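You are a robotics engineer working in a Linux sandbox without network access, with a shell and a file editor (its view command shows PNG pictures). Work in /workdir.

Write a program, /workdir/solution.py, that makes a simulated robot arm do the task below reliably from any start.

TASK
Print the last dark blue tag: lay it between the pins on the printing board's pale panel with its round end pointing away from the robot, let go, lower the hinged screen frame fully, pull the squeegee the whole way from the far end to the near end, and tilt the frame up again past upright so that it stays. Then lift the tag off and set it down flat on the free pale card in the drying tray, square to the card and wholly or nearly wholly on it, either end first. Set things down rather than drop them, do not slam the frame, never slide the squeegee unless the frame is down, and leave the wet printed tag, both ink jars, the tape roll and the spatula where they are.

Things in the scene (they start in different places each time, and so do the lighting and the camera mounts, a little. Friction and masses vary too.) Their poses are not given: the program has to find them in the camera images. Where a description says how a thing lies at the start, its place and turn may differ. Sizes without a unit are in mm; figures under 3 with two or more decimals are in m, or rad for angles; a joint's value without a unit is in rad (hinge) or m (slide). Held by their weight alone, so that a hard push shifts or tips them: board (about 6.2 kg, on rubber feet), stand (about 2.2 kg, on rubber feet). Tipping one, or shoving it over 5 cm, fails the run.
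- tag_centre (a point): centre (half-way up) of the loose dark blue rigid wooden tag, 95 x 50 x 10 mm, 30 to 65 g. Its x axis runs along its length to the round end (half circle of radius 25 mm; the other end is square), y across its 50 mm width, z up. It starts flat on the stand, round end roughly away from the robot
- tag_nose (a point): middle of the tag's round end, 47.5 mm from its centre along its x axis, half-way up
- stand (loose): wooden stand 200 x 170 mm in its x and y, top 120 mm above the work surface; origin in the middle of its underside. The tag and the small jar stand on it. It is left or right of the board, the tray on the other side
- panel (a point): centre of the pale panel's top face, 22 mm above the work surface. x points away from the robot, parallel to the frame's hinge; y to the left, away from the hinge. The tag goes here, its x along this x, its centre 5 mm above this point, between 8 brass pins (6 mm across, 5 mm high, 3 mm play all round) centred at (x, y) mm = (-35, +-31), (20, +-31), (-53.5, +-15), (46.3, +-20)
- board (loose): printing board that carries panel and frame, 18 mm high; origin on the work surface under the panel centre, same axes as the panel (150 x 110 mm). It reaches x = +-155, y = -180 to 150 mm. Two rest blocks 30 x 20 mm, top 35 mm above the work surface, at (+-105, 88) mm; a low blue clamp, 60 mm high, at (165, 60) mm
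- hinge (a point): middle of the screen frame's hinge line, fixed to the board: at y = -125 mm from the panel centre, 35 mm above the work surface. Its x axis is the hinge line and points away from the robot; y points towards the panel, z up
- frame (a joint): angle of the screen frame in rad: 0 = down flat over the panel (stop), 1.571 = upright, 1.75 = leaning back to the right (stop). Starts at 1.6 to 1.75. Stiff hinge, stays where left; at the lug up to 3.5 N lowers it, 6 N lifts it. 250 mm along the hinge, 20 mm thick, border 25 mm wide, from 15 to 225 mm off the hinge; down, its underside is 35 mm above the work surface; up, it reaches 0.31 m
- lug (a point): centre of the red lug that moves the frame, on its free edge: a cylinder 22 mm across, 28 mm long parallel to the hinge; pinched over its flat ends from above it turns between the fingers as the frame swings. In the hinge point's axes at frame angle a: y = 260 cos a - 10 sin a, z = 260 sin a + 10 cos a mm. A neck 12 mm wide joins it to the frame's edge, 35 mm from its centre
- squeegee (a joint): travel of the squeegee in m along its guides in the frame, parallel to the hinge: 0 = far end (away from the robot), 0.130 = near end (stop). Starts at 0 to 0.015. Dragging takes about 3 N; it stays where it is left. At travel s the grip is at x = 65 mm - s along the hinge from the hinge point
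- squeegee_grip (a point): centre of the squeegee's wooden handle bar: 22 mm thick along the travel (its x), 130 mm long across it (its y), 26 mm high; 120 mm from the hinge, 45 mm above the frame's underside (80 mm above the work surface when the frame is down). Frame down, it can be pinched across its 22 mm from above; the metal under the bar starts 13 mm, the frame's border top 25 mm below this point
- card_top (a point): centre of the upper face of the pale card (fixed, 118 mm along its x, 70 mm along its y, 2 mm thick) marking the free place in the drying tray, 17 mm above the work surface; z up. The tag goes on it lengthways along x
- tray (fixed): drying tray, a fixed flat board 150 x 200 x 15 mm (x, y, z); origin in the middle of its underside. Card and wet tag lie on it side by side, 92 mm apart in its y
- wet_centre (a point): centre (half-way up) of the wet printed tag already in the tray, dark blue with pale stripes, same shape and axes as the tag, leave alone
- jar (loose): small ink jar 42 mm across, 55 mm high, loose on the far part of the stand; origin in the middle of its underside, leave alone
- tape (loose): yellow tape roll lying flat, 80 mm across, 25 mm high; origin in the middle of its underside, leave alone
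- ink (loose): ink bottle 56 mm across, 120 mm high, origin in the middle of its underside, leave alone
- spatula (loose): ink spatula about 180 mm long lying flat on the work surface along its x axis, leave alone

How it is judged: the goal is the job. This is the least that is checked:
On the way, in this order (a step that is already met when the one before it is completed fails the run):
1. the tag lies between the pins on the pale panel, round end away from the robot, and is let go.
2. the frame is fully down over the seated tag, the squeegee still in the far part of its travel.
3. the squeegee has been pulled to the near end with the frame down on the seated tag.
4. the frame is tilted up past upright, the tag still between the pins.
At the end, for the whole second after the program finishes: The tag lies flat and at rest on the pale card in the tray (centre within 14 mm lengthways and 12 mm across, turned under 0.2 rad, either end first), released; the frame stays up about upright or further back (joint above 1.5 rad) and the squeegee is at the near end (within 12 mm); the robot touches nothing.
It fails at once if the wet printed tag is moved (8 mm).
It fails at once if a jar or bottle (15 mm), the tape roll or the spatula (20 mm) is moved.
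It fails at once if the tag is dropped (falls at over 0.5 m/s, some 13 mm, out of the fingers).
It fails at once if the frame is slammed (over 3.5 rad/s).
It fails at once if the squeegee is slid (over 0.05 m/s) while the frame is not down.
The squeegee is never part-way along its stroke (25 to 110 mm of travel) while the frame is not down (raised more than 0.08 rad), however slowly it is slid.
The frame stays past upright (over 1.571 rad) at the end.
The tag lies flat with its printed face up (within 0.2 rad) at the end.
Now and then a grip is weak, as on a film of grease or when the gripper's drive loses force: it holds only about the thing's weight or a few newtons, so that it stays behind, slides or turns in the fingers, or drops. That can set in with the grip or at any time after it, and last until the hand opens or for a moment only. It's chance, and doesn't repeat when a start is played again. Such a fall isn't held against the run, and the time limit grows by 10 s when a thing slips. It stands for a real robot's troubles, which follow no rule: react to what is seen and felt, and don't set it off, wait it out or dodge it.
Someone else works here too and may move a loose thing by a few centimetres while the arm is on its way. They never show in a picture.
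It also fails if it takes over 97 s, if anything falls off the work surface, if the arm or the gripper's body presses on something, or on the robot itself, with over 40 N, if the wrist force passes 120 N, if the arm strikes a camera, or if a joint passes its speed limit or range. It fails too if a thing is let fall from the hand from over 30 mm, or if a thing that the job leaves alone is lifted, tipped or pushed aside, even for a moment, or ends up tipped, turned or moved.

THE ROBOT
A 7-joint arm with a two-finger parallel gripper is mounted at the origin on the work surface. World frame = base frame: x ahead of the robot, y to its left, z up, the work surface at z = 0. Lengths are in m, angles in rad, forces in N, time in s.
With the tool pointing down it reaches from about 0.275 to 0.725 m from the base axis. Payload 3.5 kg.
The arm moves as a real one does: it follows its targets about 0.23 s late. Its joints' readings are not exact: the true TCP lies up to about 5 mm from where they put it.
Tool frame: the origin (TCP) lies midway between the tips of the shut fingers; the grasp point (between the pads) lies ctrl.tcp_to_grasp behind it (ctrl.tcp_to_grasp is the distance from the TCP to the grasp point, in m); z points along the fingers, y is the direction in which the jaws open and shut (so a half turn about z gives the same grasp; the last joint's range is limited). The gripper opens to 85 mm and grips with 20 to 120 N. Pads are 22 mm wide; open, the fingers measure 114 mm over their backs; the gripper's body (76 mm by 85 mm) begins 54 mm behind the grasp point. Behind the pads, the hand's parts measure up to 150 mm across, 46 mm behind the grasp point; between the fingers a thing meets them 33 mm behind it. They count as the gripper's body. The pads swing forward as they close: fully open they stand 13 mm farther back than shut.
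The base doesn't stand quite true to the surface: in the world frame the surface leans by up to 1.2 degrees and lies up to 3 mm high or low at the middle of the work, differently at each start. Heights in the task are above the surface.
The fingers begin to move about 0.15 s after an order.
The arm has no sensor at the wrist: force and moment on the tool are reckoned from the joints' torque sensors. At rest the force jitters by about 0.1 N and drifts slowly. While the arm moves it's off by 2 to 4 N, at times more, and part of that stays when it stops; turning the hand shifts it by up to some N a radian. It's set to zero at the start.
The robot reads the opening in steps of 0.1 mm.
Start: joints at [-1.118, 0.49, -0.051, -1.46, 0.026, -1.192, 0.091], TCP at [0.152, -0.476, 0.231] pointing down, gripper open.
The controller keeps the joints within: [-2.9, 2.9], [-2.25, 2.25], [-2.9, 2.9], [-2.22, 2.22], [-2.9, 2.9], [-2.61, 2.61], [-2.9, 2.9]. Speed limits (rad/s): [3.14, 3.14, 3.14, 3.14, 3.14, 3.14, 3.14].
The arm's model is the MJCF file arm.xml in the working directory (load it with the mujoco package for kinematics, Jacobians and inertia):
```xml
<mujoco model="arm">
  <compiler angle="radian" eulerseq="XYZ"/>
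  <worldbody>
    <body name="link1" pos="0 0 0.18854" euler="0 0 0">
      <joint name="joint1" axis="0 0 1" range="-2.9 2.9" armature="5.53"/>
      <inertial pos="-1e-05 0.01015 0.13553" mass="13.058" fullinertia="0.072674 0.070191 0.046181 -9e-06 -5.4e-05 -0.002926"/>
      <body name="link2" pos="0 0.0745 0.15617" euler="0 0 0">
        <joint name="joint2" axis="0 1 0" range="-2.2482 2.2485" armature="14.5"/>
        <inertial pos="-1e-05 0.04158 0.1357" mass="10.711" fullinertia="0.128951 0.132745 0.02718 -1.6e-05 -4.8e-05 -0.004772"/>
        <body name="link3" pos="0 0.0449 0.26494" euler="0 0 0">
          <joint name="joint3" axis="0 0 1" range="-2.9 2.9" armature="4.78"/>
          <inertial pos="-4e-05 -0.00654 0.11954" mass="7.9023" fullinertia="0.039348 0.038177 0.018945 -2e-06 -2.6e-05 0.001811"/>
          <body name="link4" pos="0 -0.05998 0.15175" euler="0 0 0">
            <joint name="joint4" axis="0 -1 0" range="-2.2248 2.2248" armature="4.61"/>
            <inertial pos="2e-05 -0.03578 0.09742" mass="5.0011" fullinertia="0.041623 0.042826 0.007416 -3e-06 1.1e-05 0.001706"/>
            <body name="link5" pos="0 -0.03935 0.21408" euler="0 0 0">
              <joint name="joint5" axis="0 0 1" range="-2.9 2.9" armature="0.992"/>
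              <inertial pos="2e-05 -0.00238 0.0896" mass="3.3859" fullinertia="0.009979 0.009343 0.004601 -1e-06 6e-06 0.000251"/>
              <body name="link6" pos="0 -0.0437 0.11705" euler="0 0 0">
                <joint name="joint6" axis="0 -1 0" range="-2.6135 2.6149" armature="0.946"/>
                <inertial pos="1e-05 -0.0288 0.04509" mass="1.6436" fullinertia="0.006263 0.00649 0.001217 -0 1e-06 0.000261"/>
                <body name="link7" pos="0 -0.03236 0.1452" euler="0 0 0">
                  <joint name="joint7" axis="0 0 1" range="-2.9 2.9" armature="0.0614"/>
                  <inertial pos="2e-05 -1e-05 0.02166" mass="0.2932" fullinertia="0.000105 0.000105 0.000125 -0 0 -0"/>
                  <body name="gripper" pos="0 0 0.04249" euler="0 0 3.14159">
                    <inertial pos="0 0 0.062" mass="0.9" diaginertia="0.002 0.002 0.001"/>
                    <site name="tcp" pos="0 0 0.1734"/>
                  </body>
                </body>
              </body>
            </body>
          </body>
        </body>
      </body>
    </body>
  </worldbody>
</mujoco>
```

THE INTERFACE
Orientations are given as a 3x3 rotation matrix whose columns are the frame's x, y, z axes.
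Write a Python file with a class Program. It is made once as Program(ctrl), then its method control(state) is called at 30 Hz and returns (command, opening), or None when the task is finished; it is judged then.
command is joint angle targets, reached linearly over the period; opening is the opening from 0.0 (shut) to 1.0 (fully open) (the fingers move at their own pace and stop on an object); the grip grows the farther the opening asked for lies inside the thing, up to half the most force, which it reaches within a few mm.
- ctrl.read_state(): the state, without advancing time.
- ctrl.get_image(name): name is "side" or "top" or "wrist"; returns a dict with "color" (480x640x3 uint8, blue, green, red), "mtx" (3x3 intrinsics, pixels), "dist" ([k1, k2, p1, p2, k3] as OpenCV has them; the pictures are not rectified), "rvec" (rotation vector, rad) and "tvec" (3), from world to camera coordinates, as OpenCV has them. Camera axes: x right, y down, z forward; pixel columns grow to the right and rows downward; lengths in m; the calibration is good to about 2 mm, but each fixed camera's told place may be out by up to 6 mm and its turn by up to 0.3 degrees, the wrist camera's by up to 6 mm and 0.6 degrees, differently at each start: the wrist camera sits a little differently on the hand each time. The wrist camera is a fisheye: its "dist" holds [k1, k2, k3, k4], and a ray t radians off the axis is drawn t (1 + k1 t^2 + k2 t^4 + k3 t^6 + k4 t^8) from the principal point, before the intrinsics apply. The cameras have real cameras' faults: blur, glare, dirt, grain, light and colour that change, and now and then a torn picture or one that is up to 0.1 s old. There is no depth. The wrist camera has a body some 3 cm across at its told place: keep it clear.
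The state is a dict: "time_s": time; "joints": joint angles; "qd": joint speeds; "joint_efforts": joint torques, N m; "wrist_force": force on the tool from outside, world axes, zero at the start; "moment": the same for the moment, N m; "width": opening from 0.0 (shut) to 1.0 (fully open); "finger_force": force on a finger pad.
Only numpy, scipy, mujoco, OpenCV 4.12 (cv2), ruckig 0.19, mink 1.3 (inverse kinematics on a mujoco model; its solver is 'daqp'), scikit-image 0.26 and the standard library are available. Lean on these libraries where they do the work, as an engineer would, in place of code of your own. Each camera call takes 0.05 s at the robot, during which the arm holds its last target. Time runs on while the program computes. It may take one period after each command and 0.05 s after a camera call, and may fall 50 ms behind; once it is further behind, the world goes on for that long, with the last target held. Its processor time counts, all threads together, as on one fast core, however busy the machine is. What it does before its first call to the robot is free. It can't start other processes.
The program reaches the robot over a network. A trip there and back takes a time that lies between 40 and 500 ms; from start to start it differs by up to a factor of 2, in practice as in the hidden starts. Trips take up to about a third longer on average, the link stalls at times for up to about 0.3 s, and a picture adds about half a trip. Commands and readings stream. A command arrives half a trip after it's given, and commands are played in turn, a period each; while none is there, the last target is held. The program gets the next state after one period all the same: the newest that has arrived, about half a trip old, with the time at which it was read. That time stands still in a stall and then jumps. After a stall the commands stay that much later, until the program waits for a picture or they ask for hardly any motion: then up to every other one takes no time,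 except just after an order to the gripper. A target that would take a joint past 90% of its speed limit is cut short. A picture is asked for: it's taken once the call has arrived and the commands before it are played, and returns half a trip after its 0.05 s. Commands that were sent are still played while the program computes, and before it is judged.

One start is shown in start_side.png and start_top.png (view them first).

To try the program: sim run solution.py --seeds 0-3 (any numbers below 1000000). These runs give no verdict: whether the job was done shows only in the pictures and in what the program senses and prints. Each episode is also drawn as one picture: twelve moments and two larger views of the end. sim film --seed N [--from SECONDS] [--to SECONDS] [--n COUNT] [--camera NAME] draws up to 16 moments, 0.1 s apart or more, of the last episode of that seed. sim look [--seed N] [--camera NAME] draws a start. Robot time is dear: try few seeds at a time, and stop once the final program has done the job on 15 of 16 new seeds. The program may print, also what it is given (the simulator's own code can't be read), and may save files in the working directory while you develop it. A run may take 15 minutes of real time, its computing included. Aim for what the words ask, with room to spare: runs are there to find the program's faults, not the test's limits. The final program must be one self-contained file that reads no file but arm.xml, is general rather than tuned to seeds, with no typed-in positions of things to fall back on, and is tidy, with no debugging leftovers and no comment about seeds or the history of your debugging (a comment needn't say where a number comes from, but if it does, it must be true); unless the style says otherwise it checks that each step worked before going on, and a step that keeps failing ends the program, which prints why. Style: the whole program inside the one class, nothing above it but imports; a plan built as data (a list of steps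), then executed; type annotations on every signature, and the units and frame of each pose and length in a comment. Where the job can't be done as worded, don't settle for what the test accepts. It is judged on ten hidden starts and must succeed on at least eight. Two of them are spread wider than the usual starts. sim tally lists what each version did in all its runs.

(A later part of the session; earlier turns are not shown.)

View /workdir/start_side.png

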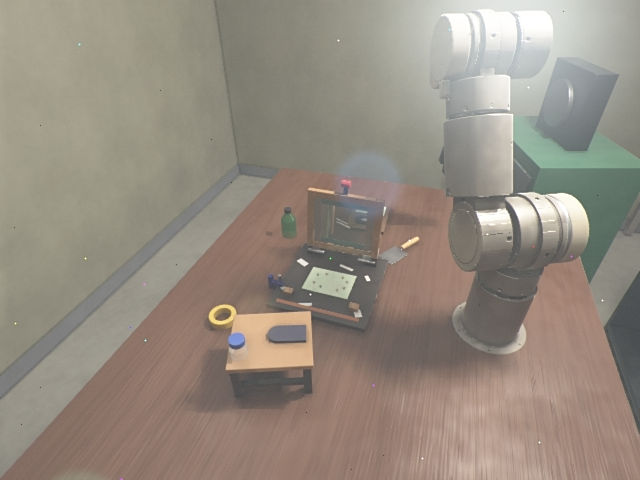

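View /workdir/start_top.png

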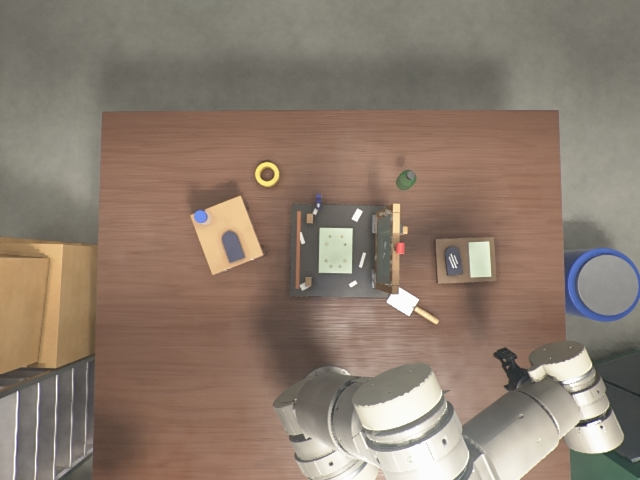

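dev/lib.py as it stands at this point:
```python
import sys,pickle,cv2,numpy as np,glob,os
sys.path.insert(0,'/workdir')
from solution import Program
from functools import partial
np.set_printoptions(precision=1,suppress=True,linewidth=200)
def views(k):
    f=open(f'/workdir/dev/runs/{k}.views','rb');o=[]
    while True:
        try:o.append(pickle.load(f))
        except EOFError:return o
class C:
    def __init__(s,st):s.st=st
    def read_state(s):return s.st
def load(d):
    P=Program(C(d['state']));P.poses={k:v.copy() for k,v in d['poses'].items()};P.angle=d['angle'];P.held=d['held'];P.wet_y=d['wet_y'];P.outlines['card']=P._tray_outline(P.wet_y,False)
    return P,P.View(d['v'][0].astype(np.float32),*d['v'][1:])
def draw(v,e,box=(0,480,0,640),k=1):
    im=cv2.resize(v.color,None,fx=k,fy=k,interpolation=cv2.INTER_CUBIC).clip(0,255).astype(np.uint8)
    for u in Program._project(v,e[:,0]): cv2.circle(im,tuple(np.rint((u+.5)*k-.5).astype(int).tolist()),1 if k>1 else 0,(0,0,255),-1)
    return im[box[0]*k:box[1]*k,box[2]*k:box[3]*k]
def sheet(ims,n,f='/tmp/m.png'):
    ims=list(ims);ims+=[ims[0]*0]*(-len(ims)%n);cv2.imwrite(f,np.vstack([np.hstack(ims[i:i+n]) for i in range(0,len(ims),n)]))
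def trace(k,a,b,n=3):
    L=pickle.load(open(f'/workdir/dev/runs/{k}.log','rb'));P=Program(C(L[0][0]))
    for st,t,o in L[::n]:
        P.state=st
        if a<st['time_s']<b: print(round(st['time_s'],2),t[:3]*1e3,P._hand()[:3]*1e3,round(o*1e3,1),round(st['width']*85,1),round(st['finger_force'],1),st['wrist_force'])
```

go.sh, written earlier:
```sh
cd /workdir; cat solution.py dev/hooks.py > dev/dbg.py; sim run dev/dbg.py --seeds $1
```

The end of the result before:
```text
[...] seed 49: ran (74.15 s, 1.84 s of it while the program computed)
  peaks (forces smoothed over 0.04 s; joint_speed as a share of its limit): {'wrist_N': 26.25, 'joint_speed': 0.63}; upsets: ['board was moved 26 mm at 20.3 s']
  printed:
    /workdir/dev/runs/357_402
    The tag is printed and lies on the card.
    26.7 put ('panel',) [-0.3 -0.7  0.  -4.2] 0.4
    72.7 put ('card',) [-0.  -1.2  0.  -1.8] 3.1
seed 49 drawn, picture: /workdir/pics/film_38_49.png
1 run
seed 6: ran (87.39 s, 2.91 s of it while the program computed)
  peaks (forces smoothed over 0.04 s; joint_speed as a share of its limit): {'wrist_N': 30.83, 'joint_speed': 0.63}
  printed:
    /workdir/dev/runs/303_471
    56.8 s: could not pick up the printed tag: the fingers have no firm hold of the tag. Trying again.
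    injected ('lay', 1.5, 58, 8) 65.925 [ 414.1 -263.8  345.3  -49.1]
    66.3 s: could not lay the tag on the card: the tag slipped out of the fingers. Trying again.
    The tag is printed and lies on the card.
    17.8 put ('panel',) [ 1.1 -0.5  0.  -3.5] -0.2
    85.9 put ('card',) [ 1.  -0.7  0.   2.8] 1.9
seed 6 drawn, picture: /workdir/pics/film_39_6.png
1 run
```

```bash
cd /workdir; python - <<'E'
import ast,re
s=open('solution.py').read();t=ast.parse(s)
print({type(n).__name__ for n in t.body}, max(map(len,s.splitlines())), len(s.splitlines()))
for n in ast.walk(t):
    if isinstance(n,ast.Lambda): print('lambda',n.lineno)
    if isinstance(n,ast.FunctionDef):
        if n.returns is None or any(a.annotation is None and a.arg!='self' for a in n.args.args): print('unannotated',n.name)
        if len(re.findall(r'\b'+n.name+r'\b',s))<2: print('unused',n.name)
print([c for c in set(re.findall(r'\b[A-Z][A-Z_]{2,}\b',s)) if s.count(c)<2])
E
sim run solution.py --seeds 100-107
```

```text
{'Import', 'ImportFrom', 'ClassDef'} 116 1059
unused __init__
['BORDER_REPLICATE', 'TM_CCORR']
seed 100: ran (76.17 s, 2.08 s of it while the program computed)
  peaks (forces smoothed over 0.04 s; joint_speed as a share of its limit): {'wrist_N': 25.51, 'joint_speed': 0.6}
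  printed:
    59.2 s: could not pick up the printed tag: the fingers have no firm hold of the tag. Trying again.
    The tag is printed and lies on the card.
seed 101: ran (75.48 s, 1.88 s of it while the program computed)
  peaks (forces smoothed over 0.04 s; joint_speed as a share of its limit): {'wrist_N': 30.28, 'joint_speed': 0.4}
  printed:
    58.6 s: could not pick up the printed tag: the fingers have no firm hold of the tag. Trying again.
    The tag is printed and lies on the card.
seed 102: ran (67.91 s, 2.65 s of it while the program computed)
  peaks (forces smoothed over 0.04 s; joint_speed as a share of its limit): {'wrist_N': 29.12, 'joint_speed': 0.7}; upsets: ['board was moved 26 mm at 11.4 s']
  printed:
    The tag is printed and lies on the card.
seed 103: ran (68.99 s, 2.13 s of it while the program computed)
  peaks (forces smoothed over 0.04 s; joint_speed as a share of its limit): {'wrist_N': 24.54, 'joint_speed': 0.61}; upsets: ['board was moved 18 mm at 11.9 s']
  printed:
    The tag is printed and lies on the card.
seed 104: ran (67.94 s, 2.19 s of it while the program computed)
  peaks (forces smoothed over 0.04 s; joint_speed as a share of its limit): {'wrist_N': 26.45, 'joint_speed': 0.57}
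  printed:
    The tag is printed and lies on the card.
seed 105: ran (64.7 s, 2.38 s of it while the program computed)
  peaks (forces smoothed over 0.04 s; joint_speed as a share of its limit): {'wrist_N': 22.96, 'joint_speed': 0.39}; upsets: ['board was moved 29 mm at 11.2 s']
  printed:
    The tag is printed and lies on the card.
seed 106: ran (83.6 s, 2.17 s of it while the program computed)
  peaks (forces smoothed over 0.04 s; joint_speed as a share of its limit): {'wrist_N': 23.23, 'joint_speed': 0.55}
  printed:
    10.9 s: could not pick up the blank tag: the fingers have no firm hold of the tag. Trying again.
    19.7 s: could not pick up the blank tag: the fingers have no firm hold of the tag. Trying again.
    The tag is printed and lies on the card.
seed 107: ran (64.36 s, 2.51 s of it while the program computed)
  peaks (forces smoothed over 0.04 s; joint_speed as a share of its limit): {'wrist_N': 23.54, 'joint_speed': 0.39}
  printed:
    The tag is printed and lies on the card.
seed 100 drawn, picture: /workdir/pics/film_47_100.png
seed 101 drawn, picture: /workdir/pics/film_47_101.png
seed 102 drawn, picture: /workdir/pics/film_47_102.png
seed 103 drawn, picture: /workdir/pics/film_47_103.png
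seed 104 drawn, picture: /workdir/pics/film_47_104.png
seed 105 drawn, picture: /workdir/pics/film_47_105.png
seed 106 drawn, picture: /workdir/pics/film_47_106.png
seed 107 drawn, picture: /workdir/pics/film_47_107.png
8 run
```

```bash
cd /workdir; rm -f dev/runs/*; echo "[]" > dev/inj; sh dev/go.sh 106; python - <<'E'
import pickle,glob,numpy as np,cv2
for f in glob.glob('dev/old/*.log')+glob.glob('dev/runs/*.log'):
    L=pickle.load(open(f,'rb'));w=[l[0]['time_s'] for l in L if l[2]<.045 and abs(l[0]['width']*85-49)<1.5 and l[0]['finger_force']<20]
    if len(w)>4: print(f,len(w),np.round(w[::8],1))
cv2.imwrite('/tmp/m.png',np.vstack([np.hstack([cv2.resize(cv2.imread(f'pics/film_47_{s}.png')[675:],None,fx=.8,fy=.8) for s in (a,a+1)]) for a in range(100,108,2)]))
E
```

View /tmp/m.png

```text
seed 106: ran (75.15 s, 2.3 s of it while the program computed)
  peaks (forces smoothed over 0.04 s; joint_speed as a share of its limit): {'wrist_N': 29.75, 'joint_speed': 0.55}
  printed:
    /workdir/dev/runs/273_585
    11.1 s: could not pick up the blank tag: the fingers have no firm hold of the tag. Trying again.
    The tag is printed and lies on the card.
    26.5 put ('panel',) [ 0.3 -0.8  0.  -3. ] -0.9
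    73.6 put ('card',) [-0.2 -0.7  0.   4.2] 1.3
seed 106 drawn, picture: /workdir/pics/film_48_106.png
1 run
dev/old/327_597.log 38 [41.9 56.1 56.4 56.7 56.9]
dev/old/303_471.log 10 [13.4 13.7]
dev/old/369_579.log 167 [22.2 62.4 62.6 62.9 63.2 63.4 63.7 64.  64.2 64.5 64.9 65.2 65.4 65.7
 66.  66.4 66.6 66.9 67.2 67.4 67.7]
dev/old/361_594.log 221 [ 8.6  8.9  9.2  9.4  9.7 10.  10.2 10.5 10.8 11.  11.3 11.6 11.8 12.1
 12.7 13.  13.2 13.5 13.8 14.  14.5 14.8 15.  15.3 15.5 15.8 16.1 16.3]
dev/old/439_477.log 73 [10.2 10.4 10.7 11.  11.2 11.5 11.8 12.  12.3 55.2]
dev/old/339_411.log 5 [8.]
dev/old/400_528.log 5 [8.2]
dev/old/391_408.log 223 [ 8.2  8.8  9.   9.3  9.6  9.8 10.1 10.4 10.6 10.9 11.2 11.4 11.7 12.
 12.2 12.7 13.  13.2 13.5 13.8 14.2 14.5 14.8 15.  15.3 15.6 15.8 16.1]
dev/old/435_531.log 160 [22.8 48.9 79.3 79.5 79.8 80.1 80.4 80.6 80.9 81.3 81.6 81.9 82.1 82.4
 83.1 83.4 83.6 83.9 84.2 84.4]
dev/old/291_516.log 15 [8.9 9.2]
dev/runs/273_585.log 30 [ 9.3  9.6  9.8 10.1]
```

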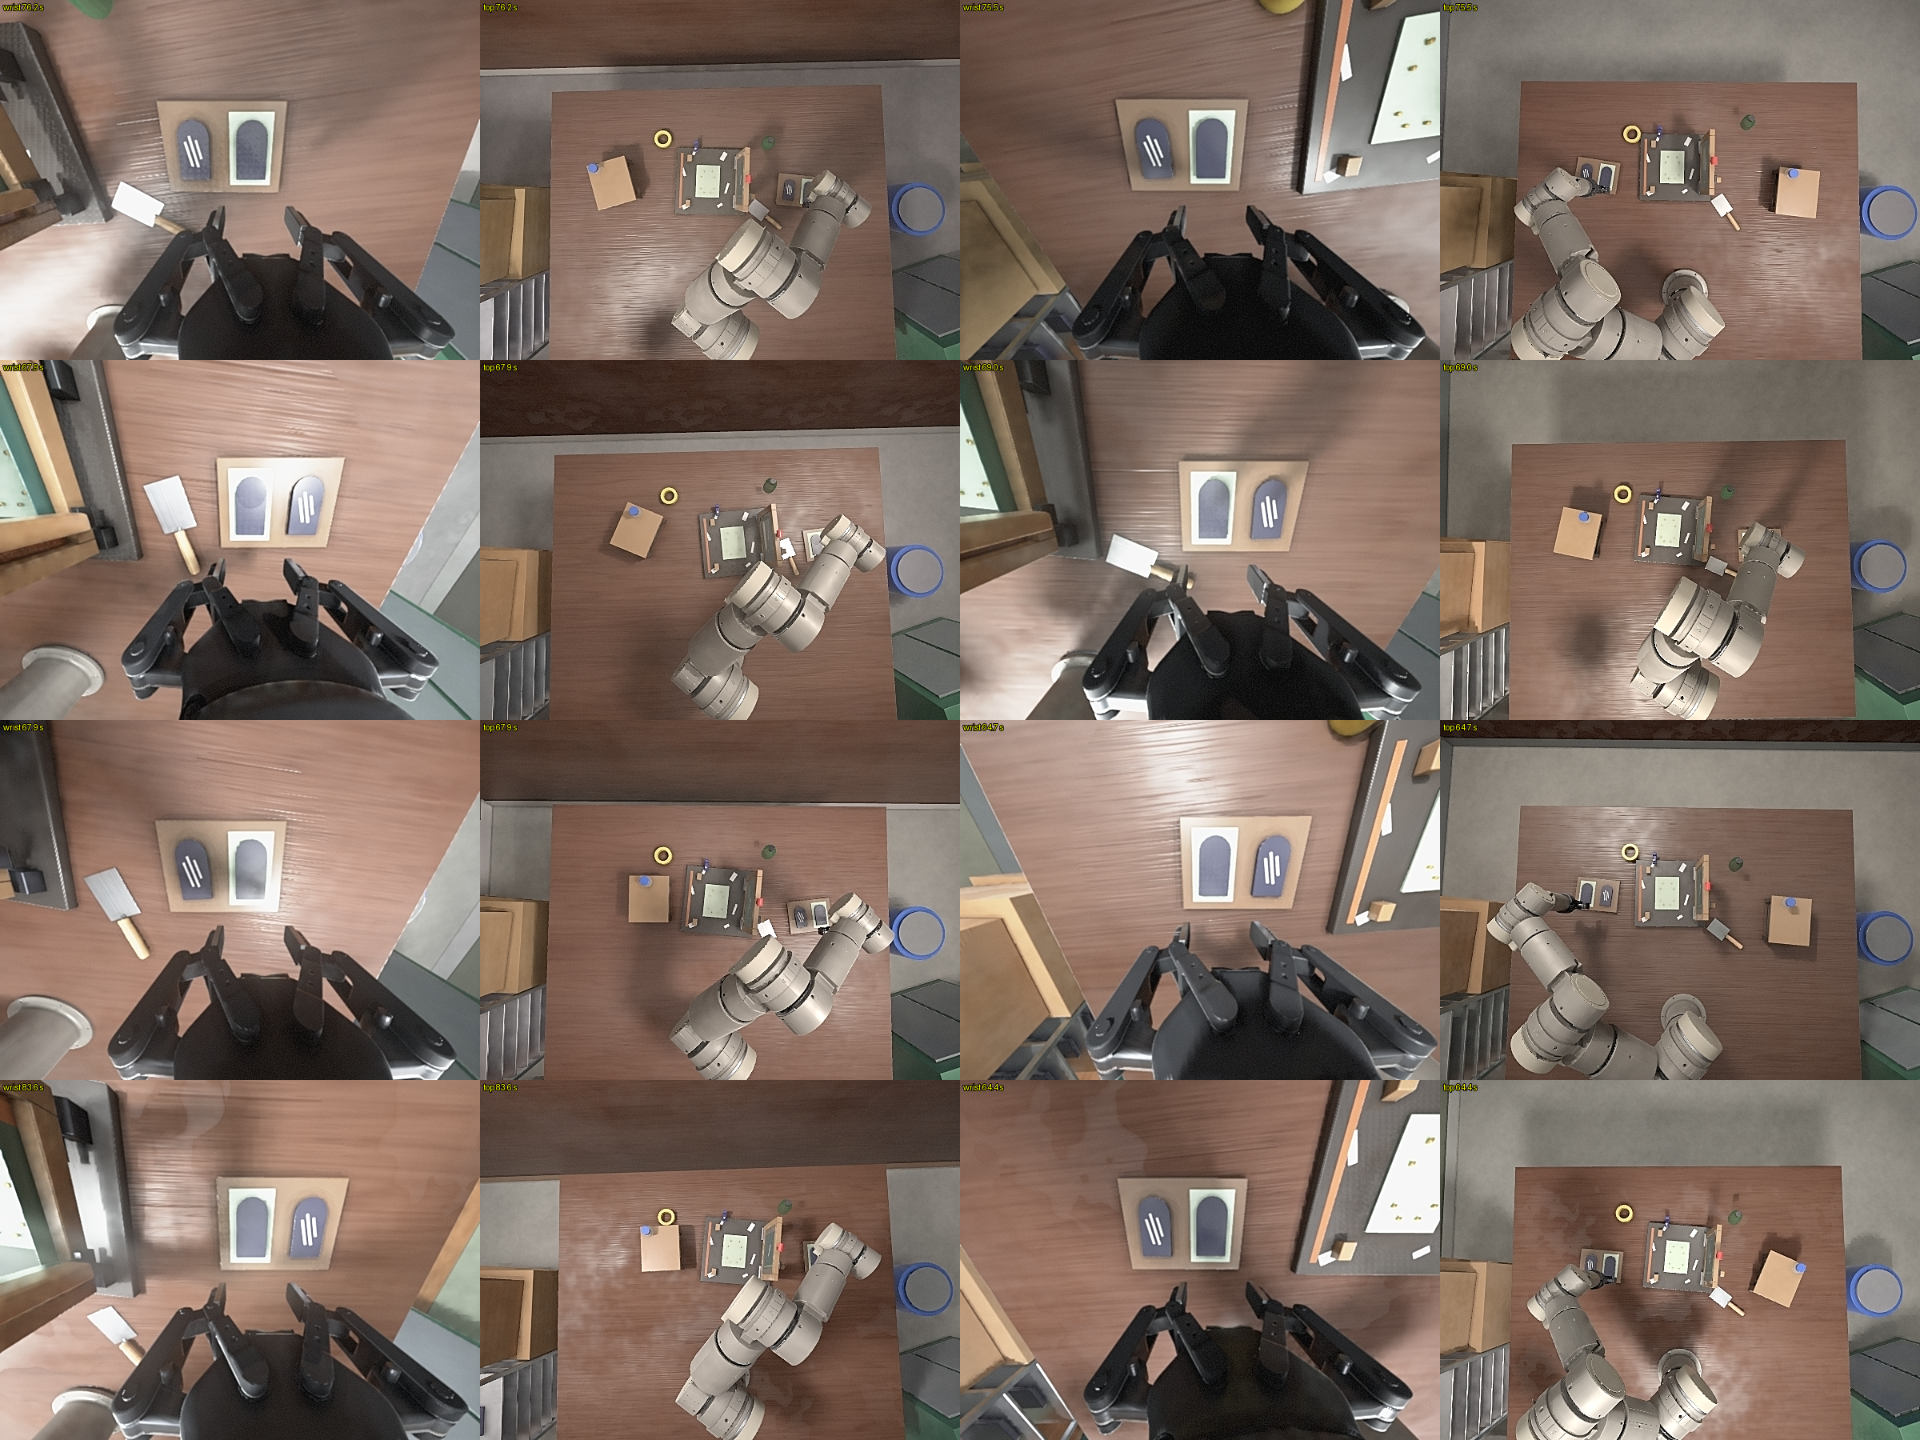

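```bash
cd /workdir/dev; python -c "
from lib import *
trace('273_585',8.7,10.3,3)"; cd ..; sim run solution.py --seeds 108-115; python - <<'E'
import glob,cv2,numpy as np
cv2.imwrite('/tmp/m.png',np.vstack([np.hstack([cv2.resize(cv2.imread(glob.glob(f'pics/film_*_{s}.png')[0])[675:],None,fx=.8,fy=.8) for s in (a,a+1)]) for a in range(108,116,2)]))
E
```

View /tmp/m.png

```text
8.73 [572.4 280.5 125. ] [572.4 279.9 124.5] 42.0 68.0 0.0 [-2.4 -1.2 -0.3]
8.82 [572.4 280.5 125. ] [572.4 280.  124.7] 42.0 68.0 0.0 [-2.6 -1.6 -0.3]
8.93 [572.4 280.5 125. ] [572.5 280.  124.9] 42.0 53.8 0.0 [-2.3 -1.5 -0.4]
9.03 [572.4 280.5 125. ] [573.  280.3 125.7] 42.0 47.9 61.9 [-2.1 -1.4 -0.3]
9.13 [572.4 280.5 125.1] [572.9 280.2 125.5] 42.0 47.9 62.0 [-2.3 -1.4 -0.3]
9.23 [572.4 280.5 128.7] [572.8 280.2 125.4] 42.0 48.9 31.3 [-2.7 -1.6  0.2]
9.33 [572.4 280.5 132.9] [572.7 280.2 125.4] 42.0 49.3 17.6 [-2.4 -1.4 -0.2]
9.43 [572.4 280.5 133. ] [571.9 280.1 126.1] 42.0 49.3 17.3 [-2.3 -1.8 -0.8]
9.53 [572.4 280.5 133. ] [572.4 280.4 129.6] 42.0 49.3 17.2 [-2.8 -1.7 -0.9]
9.63 [572.4 280.5 133. ] [572.8 280.7 132. ] 42.0 49.3 17.2 [-2.6 -1.8 -1.1]
9.72 [572.4 280.5 131.2] [572.5 280.5 132.5] 42.0 49.3 17.2 [-2.2 -1.7 -1.3]
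9.83 [572.4 280.5 126. ] [572.4 280.4 132.6] 42.0 49.3 17.2 [-2.3 -1.7 -1.3]
9.93 [572.4 280.5 125. ] [572.4 280.4 132.6] 42.0 49.3 17.2 [-2.5 -1.8 -1.3]
10.03 [572.4 280.5 125. ] [574.  281.4 132.2] 42.0 49.3 17.2 [-1.9 -2.   0.4]
10.13 [572.4 280.5 125. ] [573.2 281.  128.9] 42.0 49.3 17.2 [-1.6 -1.9  0.7]
10.23 [572.4 280.5 125. ] [572.5 280.5 126.6] 42.0 49.3 17.2 [-1.1 -1.7  1.4]
seed 108: ran (66.29 s, 1.82 s of it while the program computed)
  peaks (forces smoothed over 0.04 s; joint_speed as a share of its limit): {'wrist_N': 22.51, 'joint_speed': 0.69}; upsets: ['board was moved 27 mm at 11.0 s']
  printed:
    The tag is printed and lies on the card.
seed 109: ran (69.69 s, 2.47 s of it while the program computed)
  peaks (forces smoothed over 0.04 s; joint_speed as a share of its limit): {'wrist_N': 33.6, 'joint_speed': 0.42}
  printed:
    The tag is printed and lies on the card.
seed 110: ran (69.41 s, 3.07 s of it while the program computed)
  peaks (forces smoothed over 0.04 s; joint_speed as a share of its limit): {'wrist_N': 23.32, 'joint_speed': 0.7}
  printed:
    The tag is printed and lies on the card.
seed 111: ran (78.58 s, 2.12 s of it while the program computed)
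  peaks (forces smoothed over 0.04 s; joint_speed as a share of its limit): {'wrist_N': 30.11, 'joint_speed': 0.69}
  printed:
    The tag is printed and lies on the card.
seed 112: ran (68.58 s, 1.77 s of it while the program computed)
  peaks (forces smoothed over 0.04 s; joint_speed as a share of its limit): {'wrist_N': 37.02, 'joint_speed': 0.59}
  printed:
    The tag is printed and lies on the card.
seed 113: ran (66.53 s, 2.18 s of it while the program computed)
  peaks (forces smoothed over 0.04 s; joint_speed as a share of its limit): {'wrist_N': 25.57, 'joint_speed': 0.42}
  printed:
    The tag is printed and lies on the card.
seed 114: ran (66.28 s, 1.8 s of it while the program computed)
  peaks (forces smoothed over 0.04 s; joint_speed as a share of its limit): {'wrist_N': 25.57, 'joint_speed': 0.41}
  printed:
    The tag is printed and lies on the card.
seed 115: ran (75.26 s, 1.93 s of it while the program computed)
  peaks (forces smoothed over 0.04 s; joint_speed as a share of its limit): {'wrist_N': 25.62, 'joint_speed': 0.66}
  printed:
    57.7 s: could not pick up the printed tag: the fingers have no firm hold of the tag. Trying again.
    The tag is printed and lies on the card.
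seed 108 drawn, picture: /workdir/pics/film_56_108.png
seed 109 drawn, picture: /workdir/pics/film_56_109.png
seed 110 drawn, picture: /workdir/pics/film_56_110.png
seed 111 drawn, picture: /workdir/pics/film_56_111.png
seed 112 drawn, picture: /workdir/pics/film_56_112.png
seed 113 drawn, picture: /workdir/pics/film_56_113.png
seed 114 drawn, picture: /workdir/pics/film_56_114.png
seed 115 drawn, picture: /workdir/pics/film_56_115.png
8 run
```

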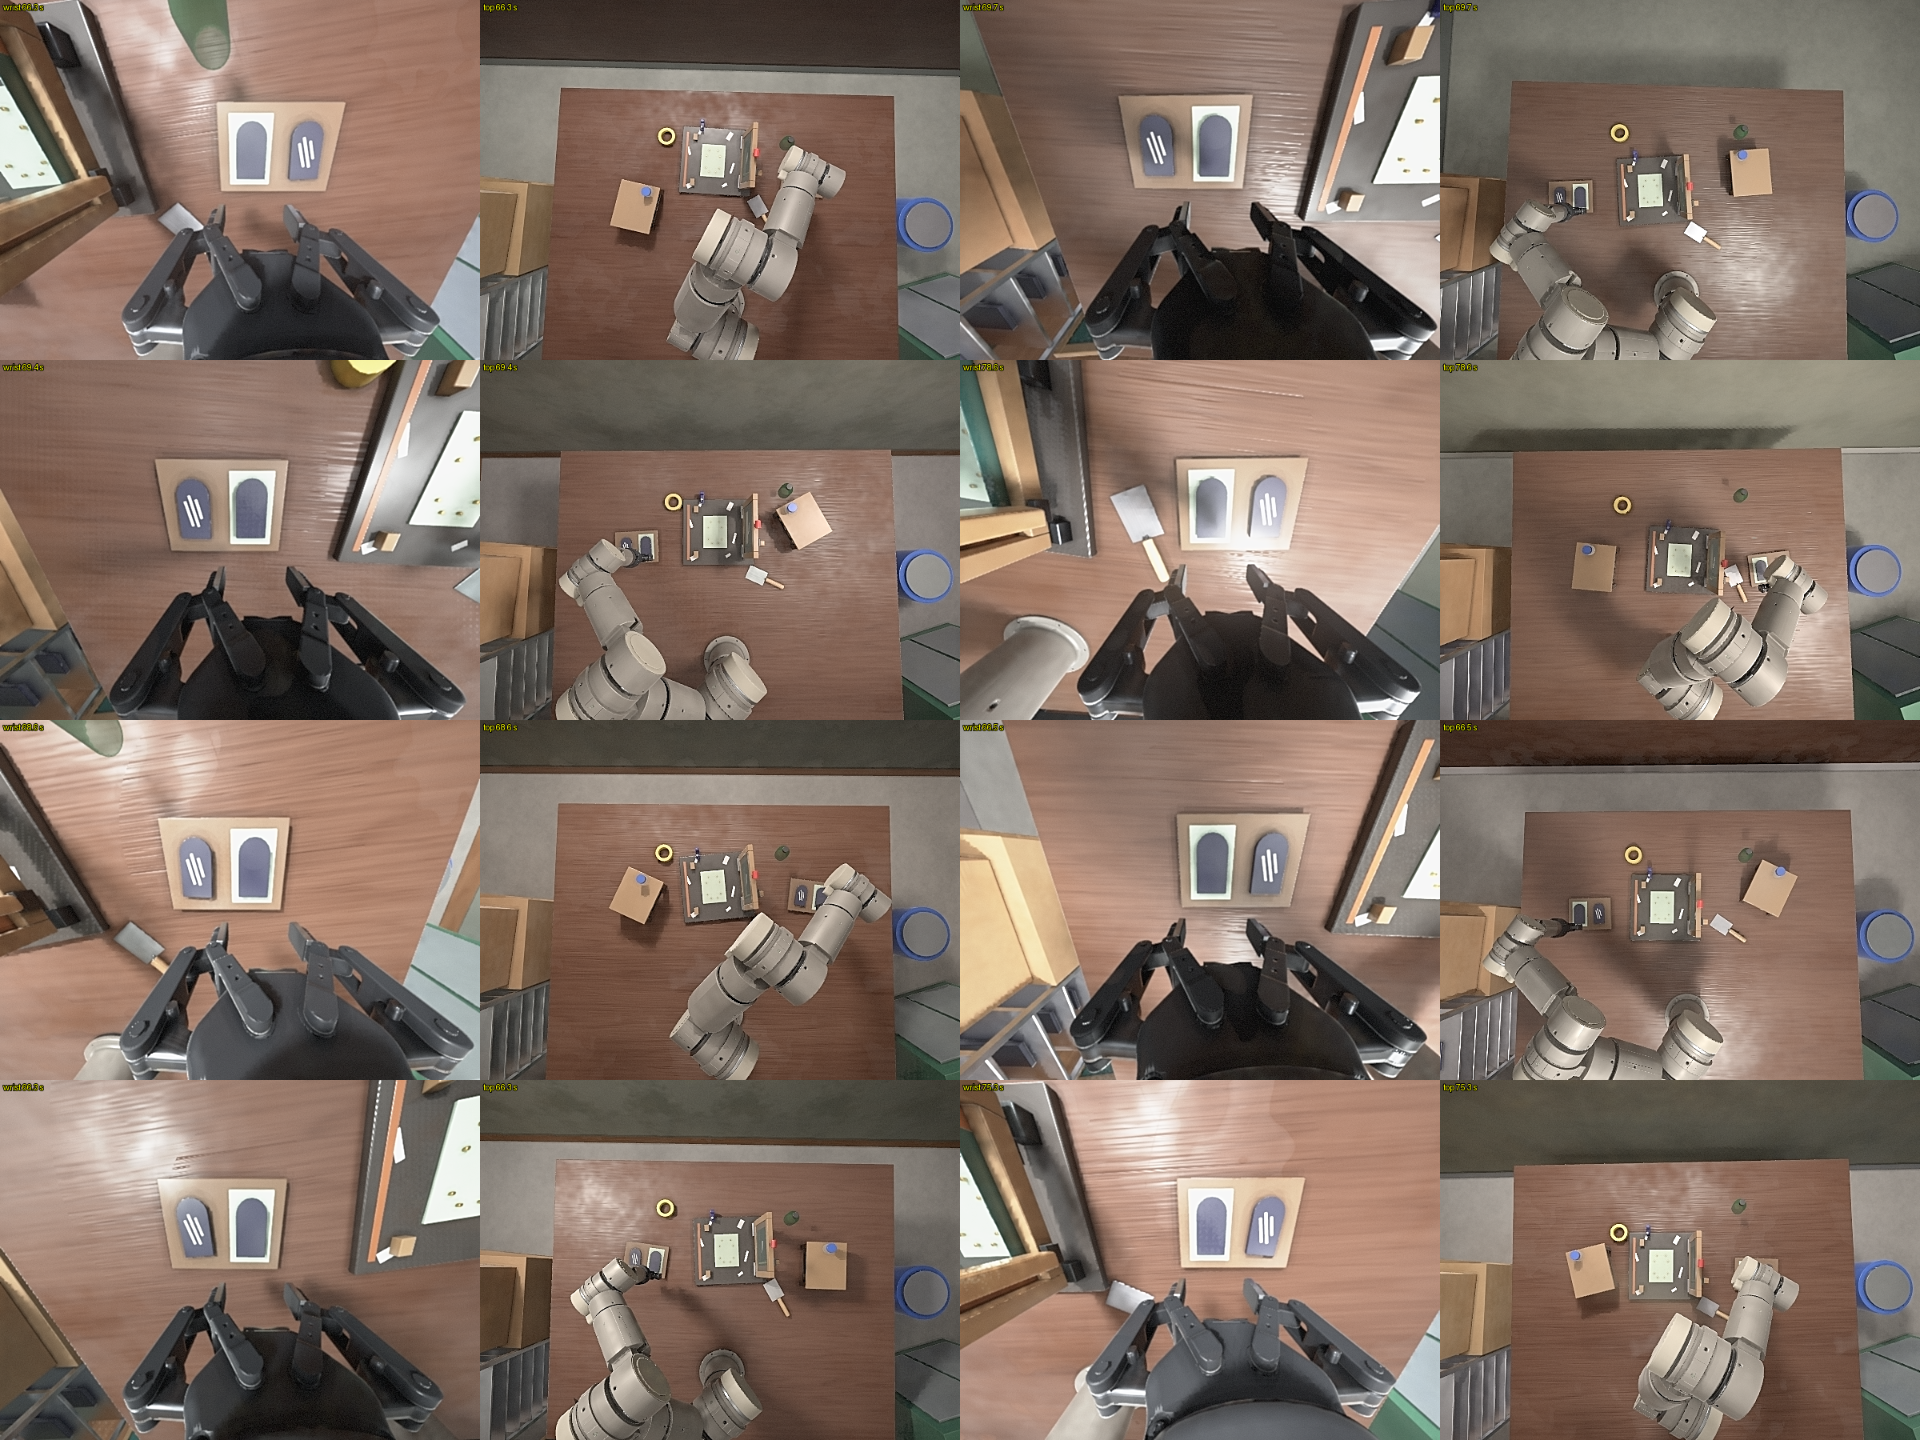

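```bash
cd /workdir; p=$(sim film --seed 111 --from 4 --to 21 --n 12 --camera wrist | sed 's/.*picture: //'); cp $p /tmp/m.png; sim tally; rm -rf __pycache__
```

View /tmp/m.png

```text
versions 1-1: 1 runs
version 2, dev/p1.py: 3 runs, on seeds 0-2; peak wrist force 26 N, highest fall 0 mm, largest shift of a thing to be left alone 0 mm
version 3, dev/dbg.py: 1 runs, on seeds 1; peak wrist force 21 N, highest fall 0 mm, largest shift of a thing to be left alone 0 mm
version 4, dev/dbg.py: 4 runs, on seeds 0-3; peak wrist force 32 N, highest fall 0 mm, largest shift of a thing to be left alone 0 mm
version 5, dev/dbg.py: 5 runs, on seeds 0,4,8-9,11; peak wrist force 40 N, highest fall 0 mm, largest shift of a thing to be left alone 0 mm
version 6, dev/dbg.py: 8 runs, on seeds 0,13,18-19,21,33,36,38; peak wrist force 31 N, highest fall 0 mm, largest shift of a thing to be left alone 0 mm
version 7, dev/dbg.py: 4 runs, on seeds 0,5,7,10; peak wrist force 52 N, highest fall 247 mm, largest shift of a thing to be left alone 0 mm
version 8, dev/dbg.py: 2 runs, on seeds 0,39; peak wrist force 33 N, highest fall 0 mm, largest shift of a thing to be left alone 0 mm
version 9, dev/dbg.py: 1 runs, on seeds 6; peak wrist force 22 N, highest fall 143 mm, largest shift of a thing to be left alone 35 mm
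version 10, dev/dbg.py: 4 runs, on seeds 6,49,58,72; peak wrist force 2 N, highest fall 0 mm, largest shift of a thing to be left alone 0 mm
version 11, dev/dbg.py: 4 runs, on seeds 6,49,58,72; peak wrist force 41 N, highest fall 19 mm, largest shift of a thing to be left alone 0 mm
version 12, dev/dbg.py: 3 runs, on seeds 6,49,106; peak wrist force 31 N, highest fall 263 mm, largest shift of a thing to be left alone 7 mm
version 13, solution.py as it stands: 16 runs, on seeds 100-115; peak wrist force 37 N, highest fall 0 mm, largest shift of a thing to be left alone 0 mm
```

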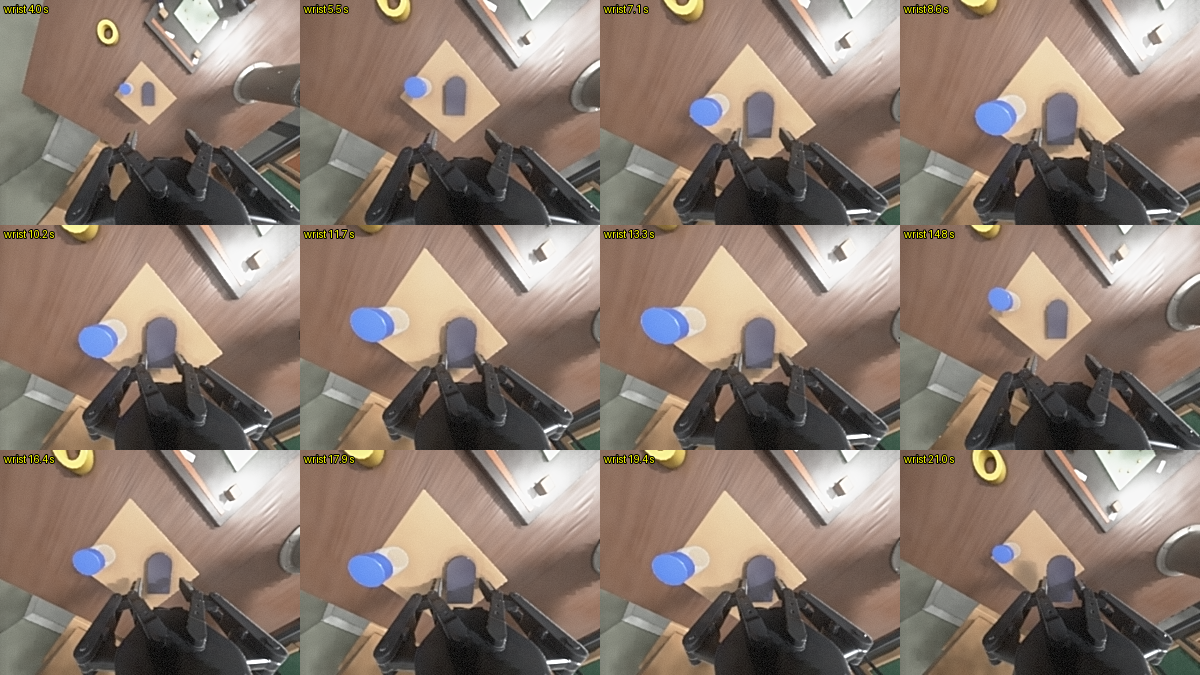

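```bash
cd /workdir; p=$(sim film --seed 6 --from 65.5 --to 66.6 --n 12 --camera wrist | sed 's/.*picture: //'); cp $p /tmp/m.png;  p=$(sim film --seed 49 --from 4 --to 20 --n 16 --camera wrist | sed 's/.*picture: //'); cp $p /tmp/f.png; p=$(sim film --seed 6 --from 67 --to 79 --n 12 --camera wrist | sed 's/.*picture: //'); cp $p /tmp/g.png
```

View /tmp/m.png

View /tmp/g.png

View /tmp/f.png

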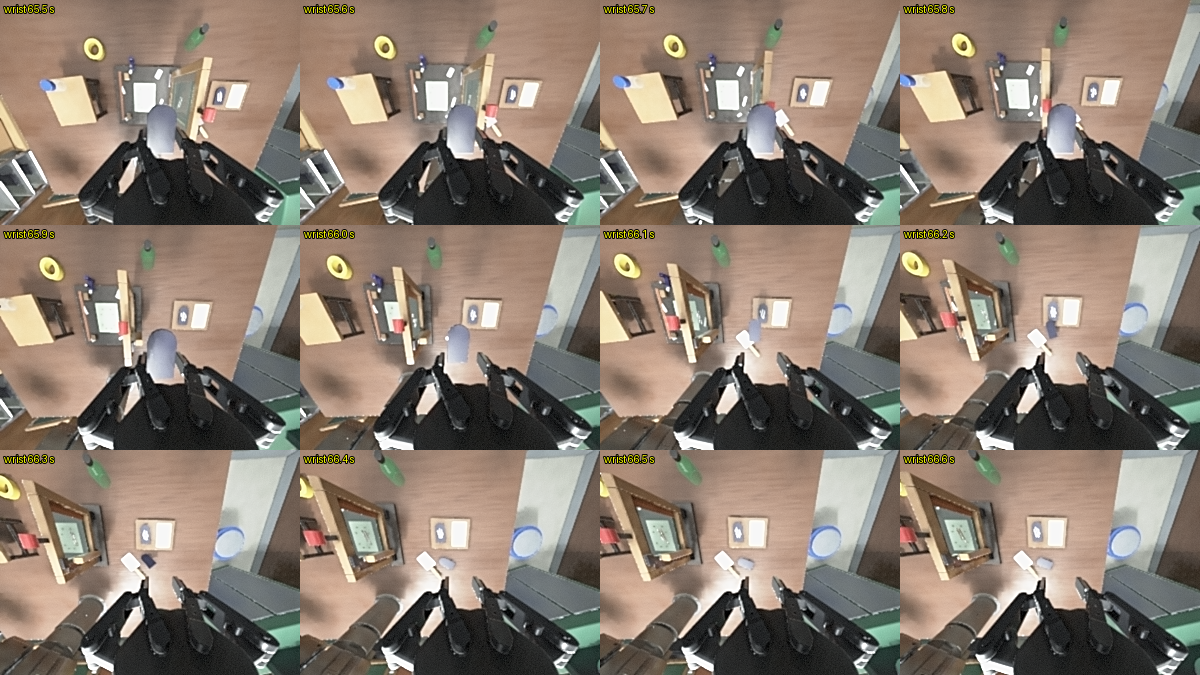

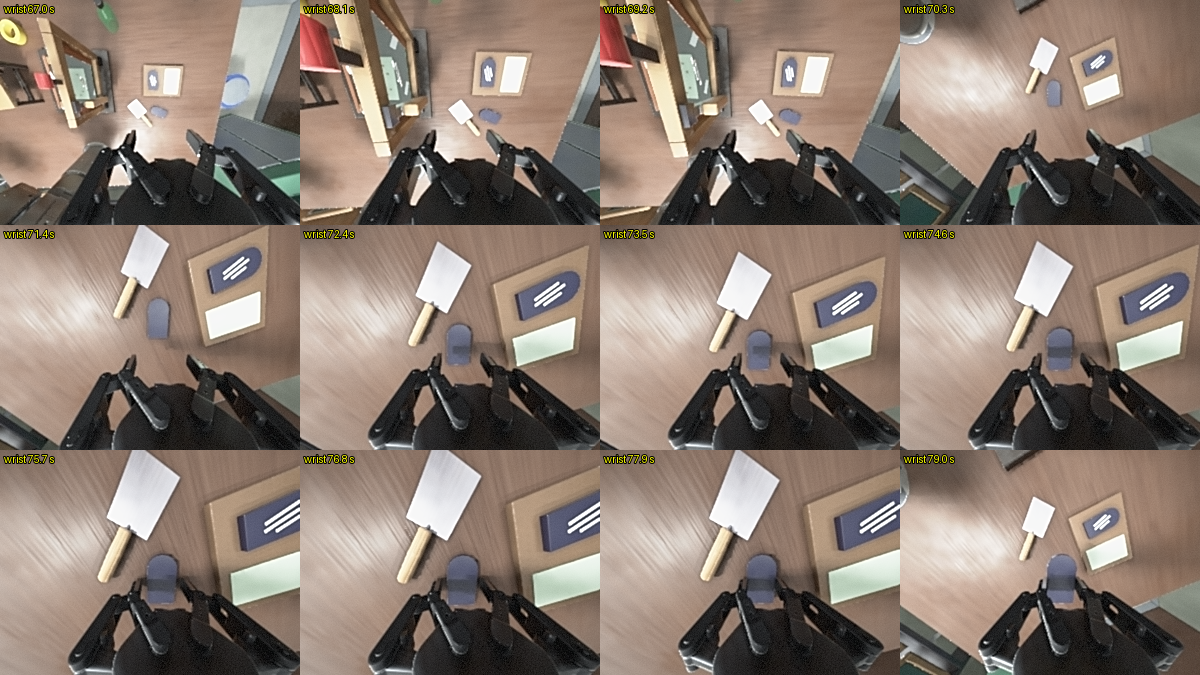

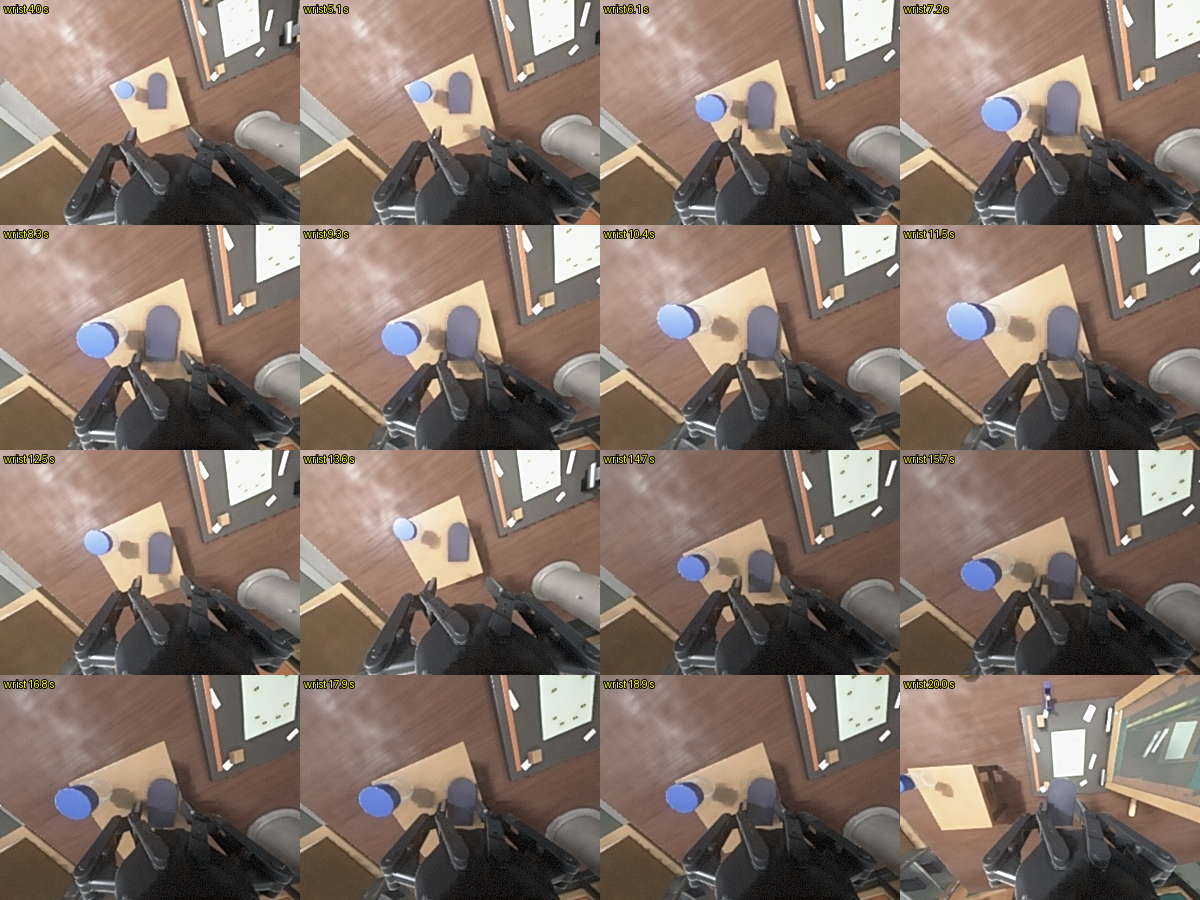

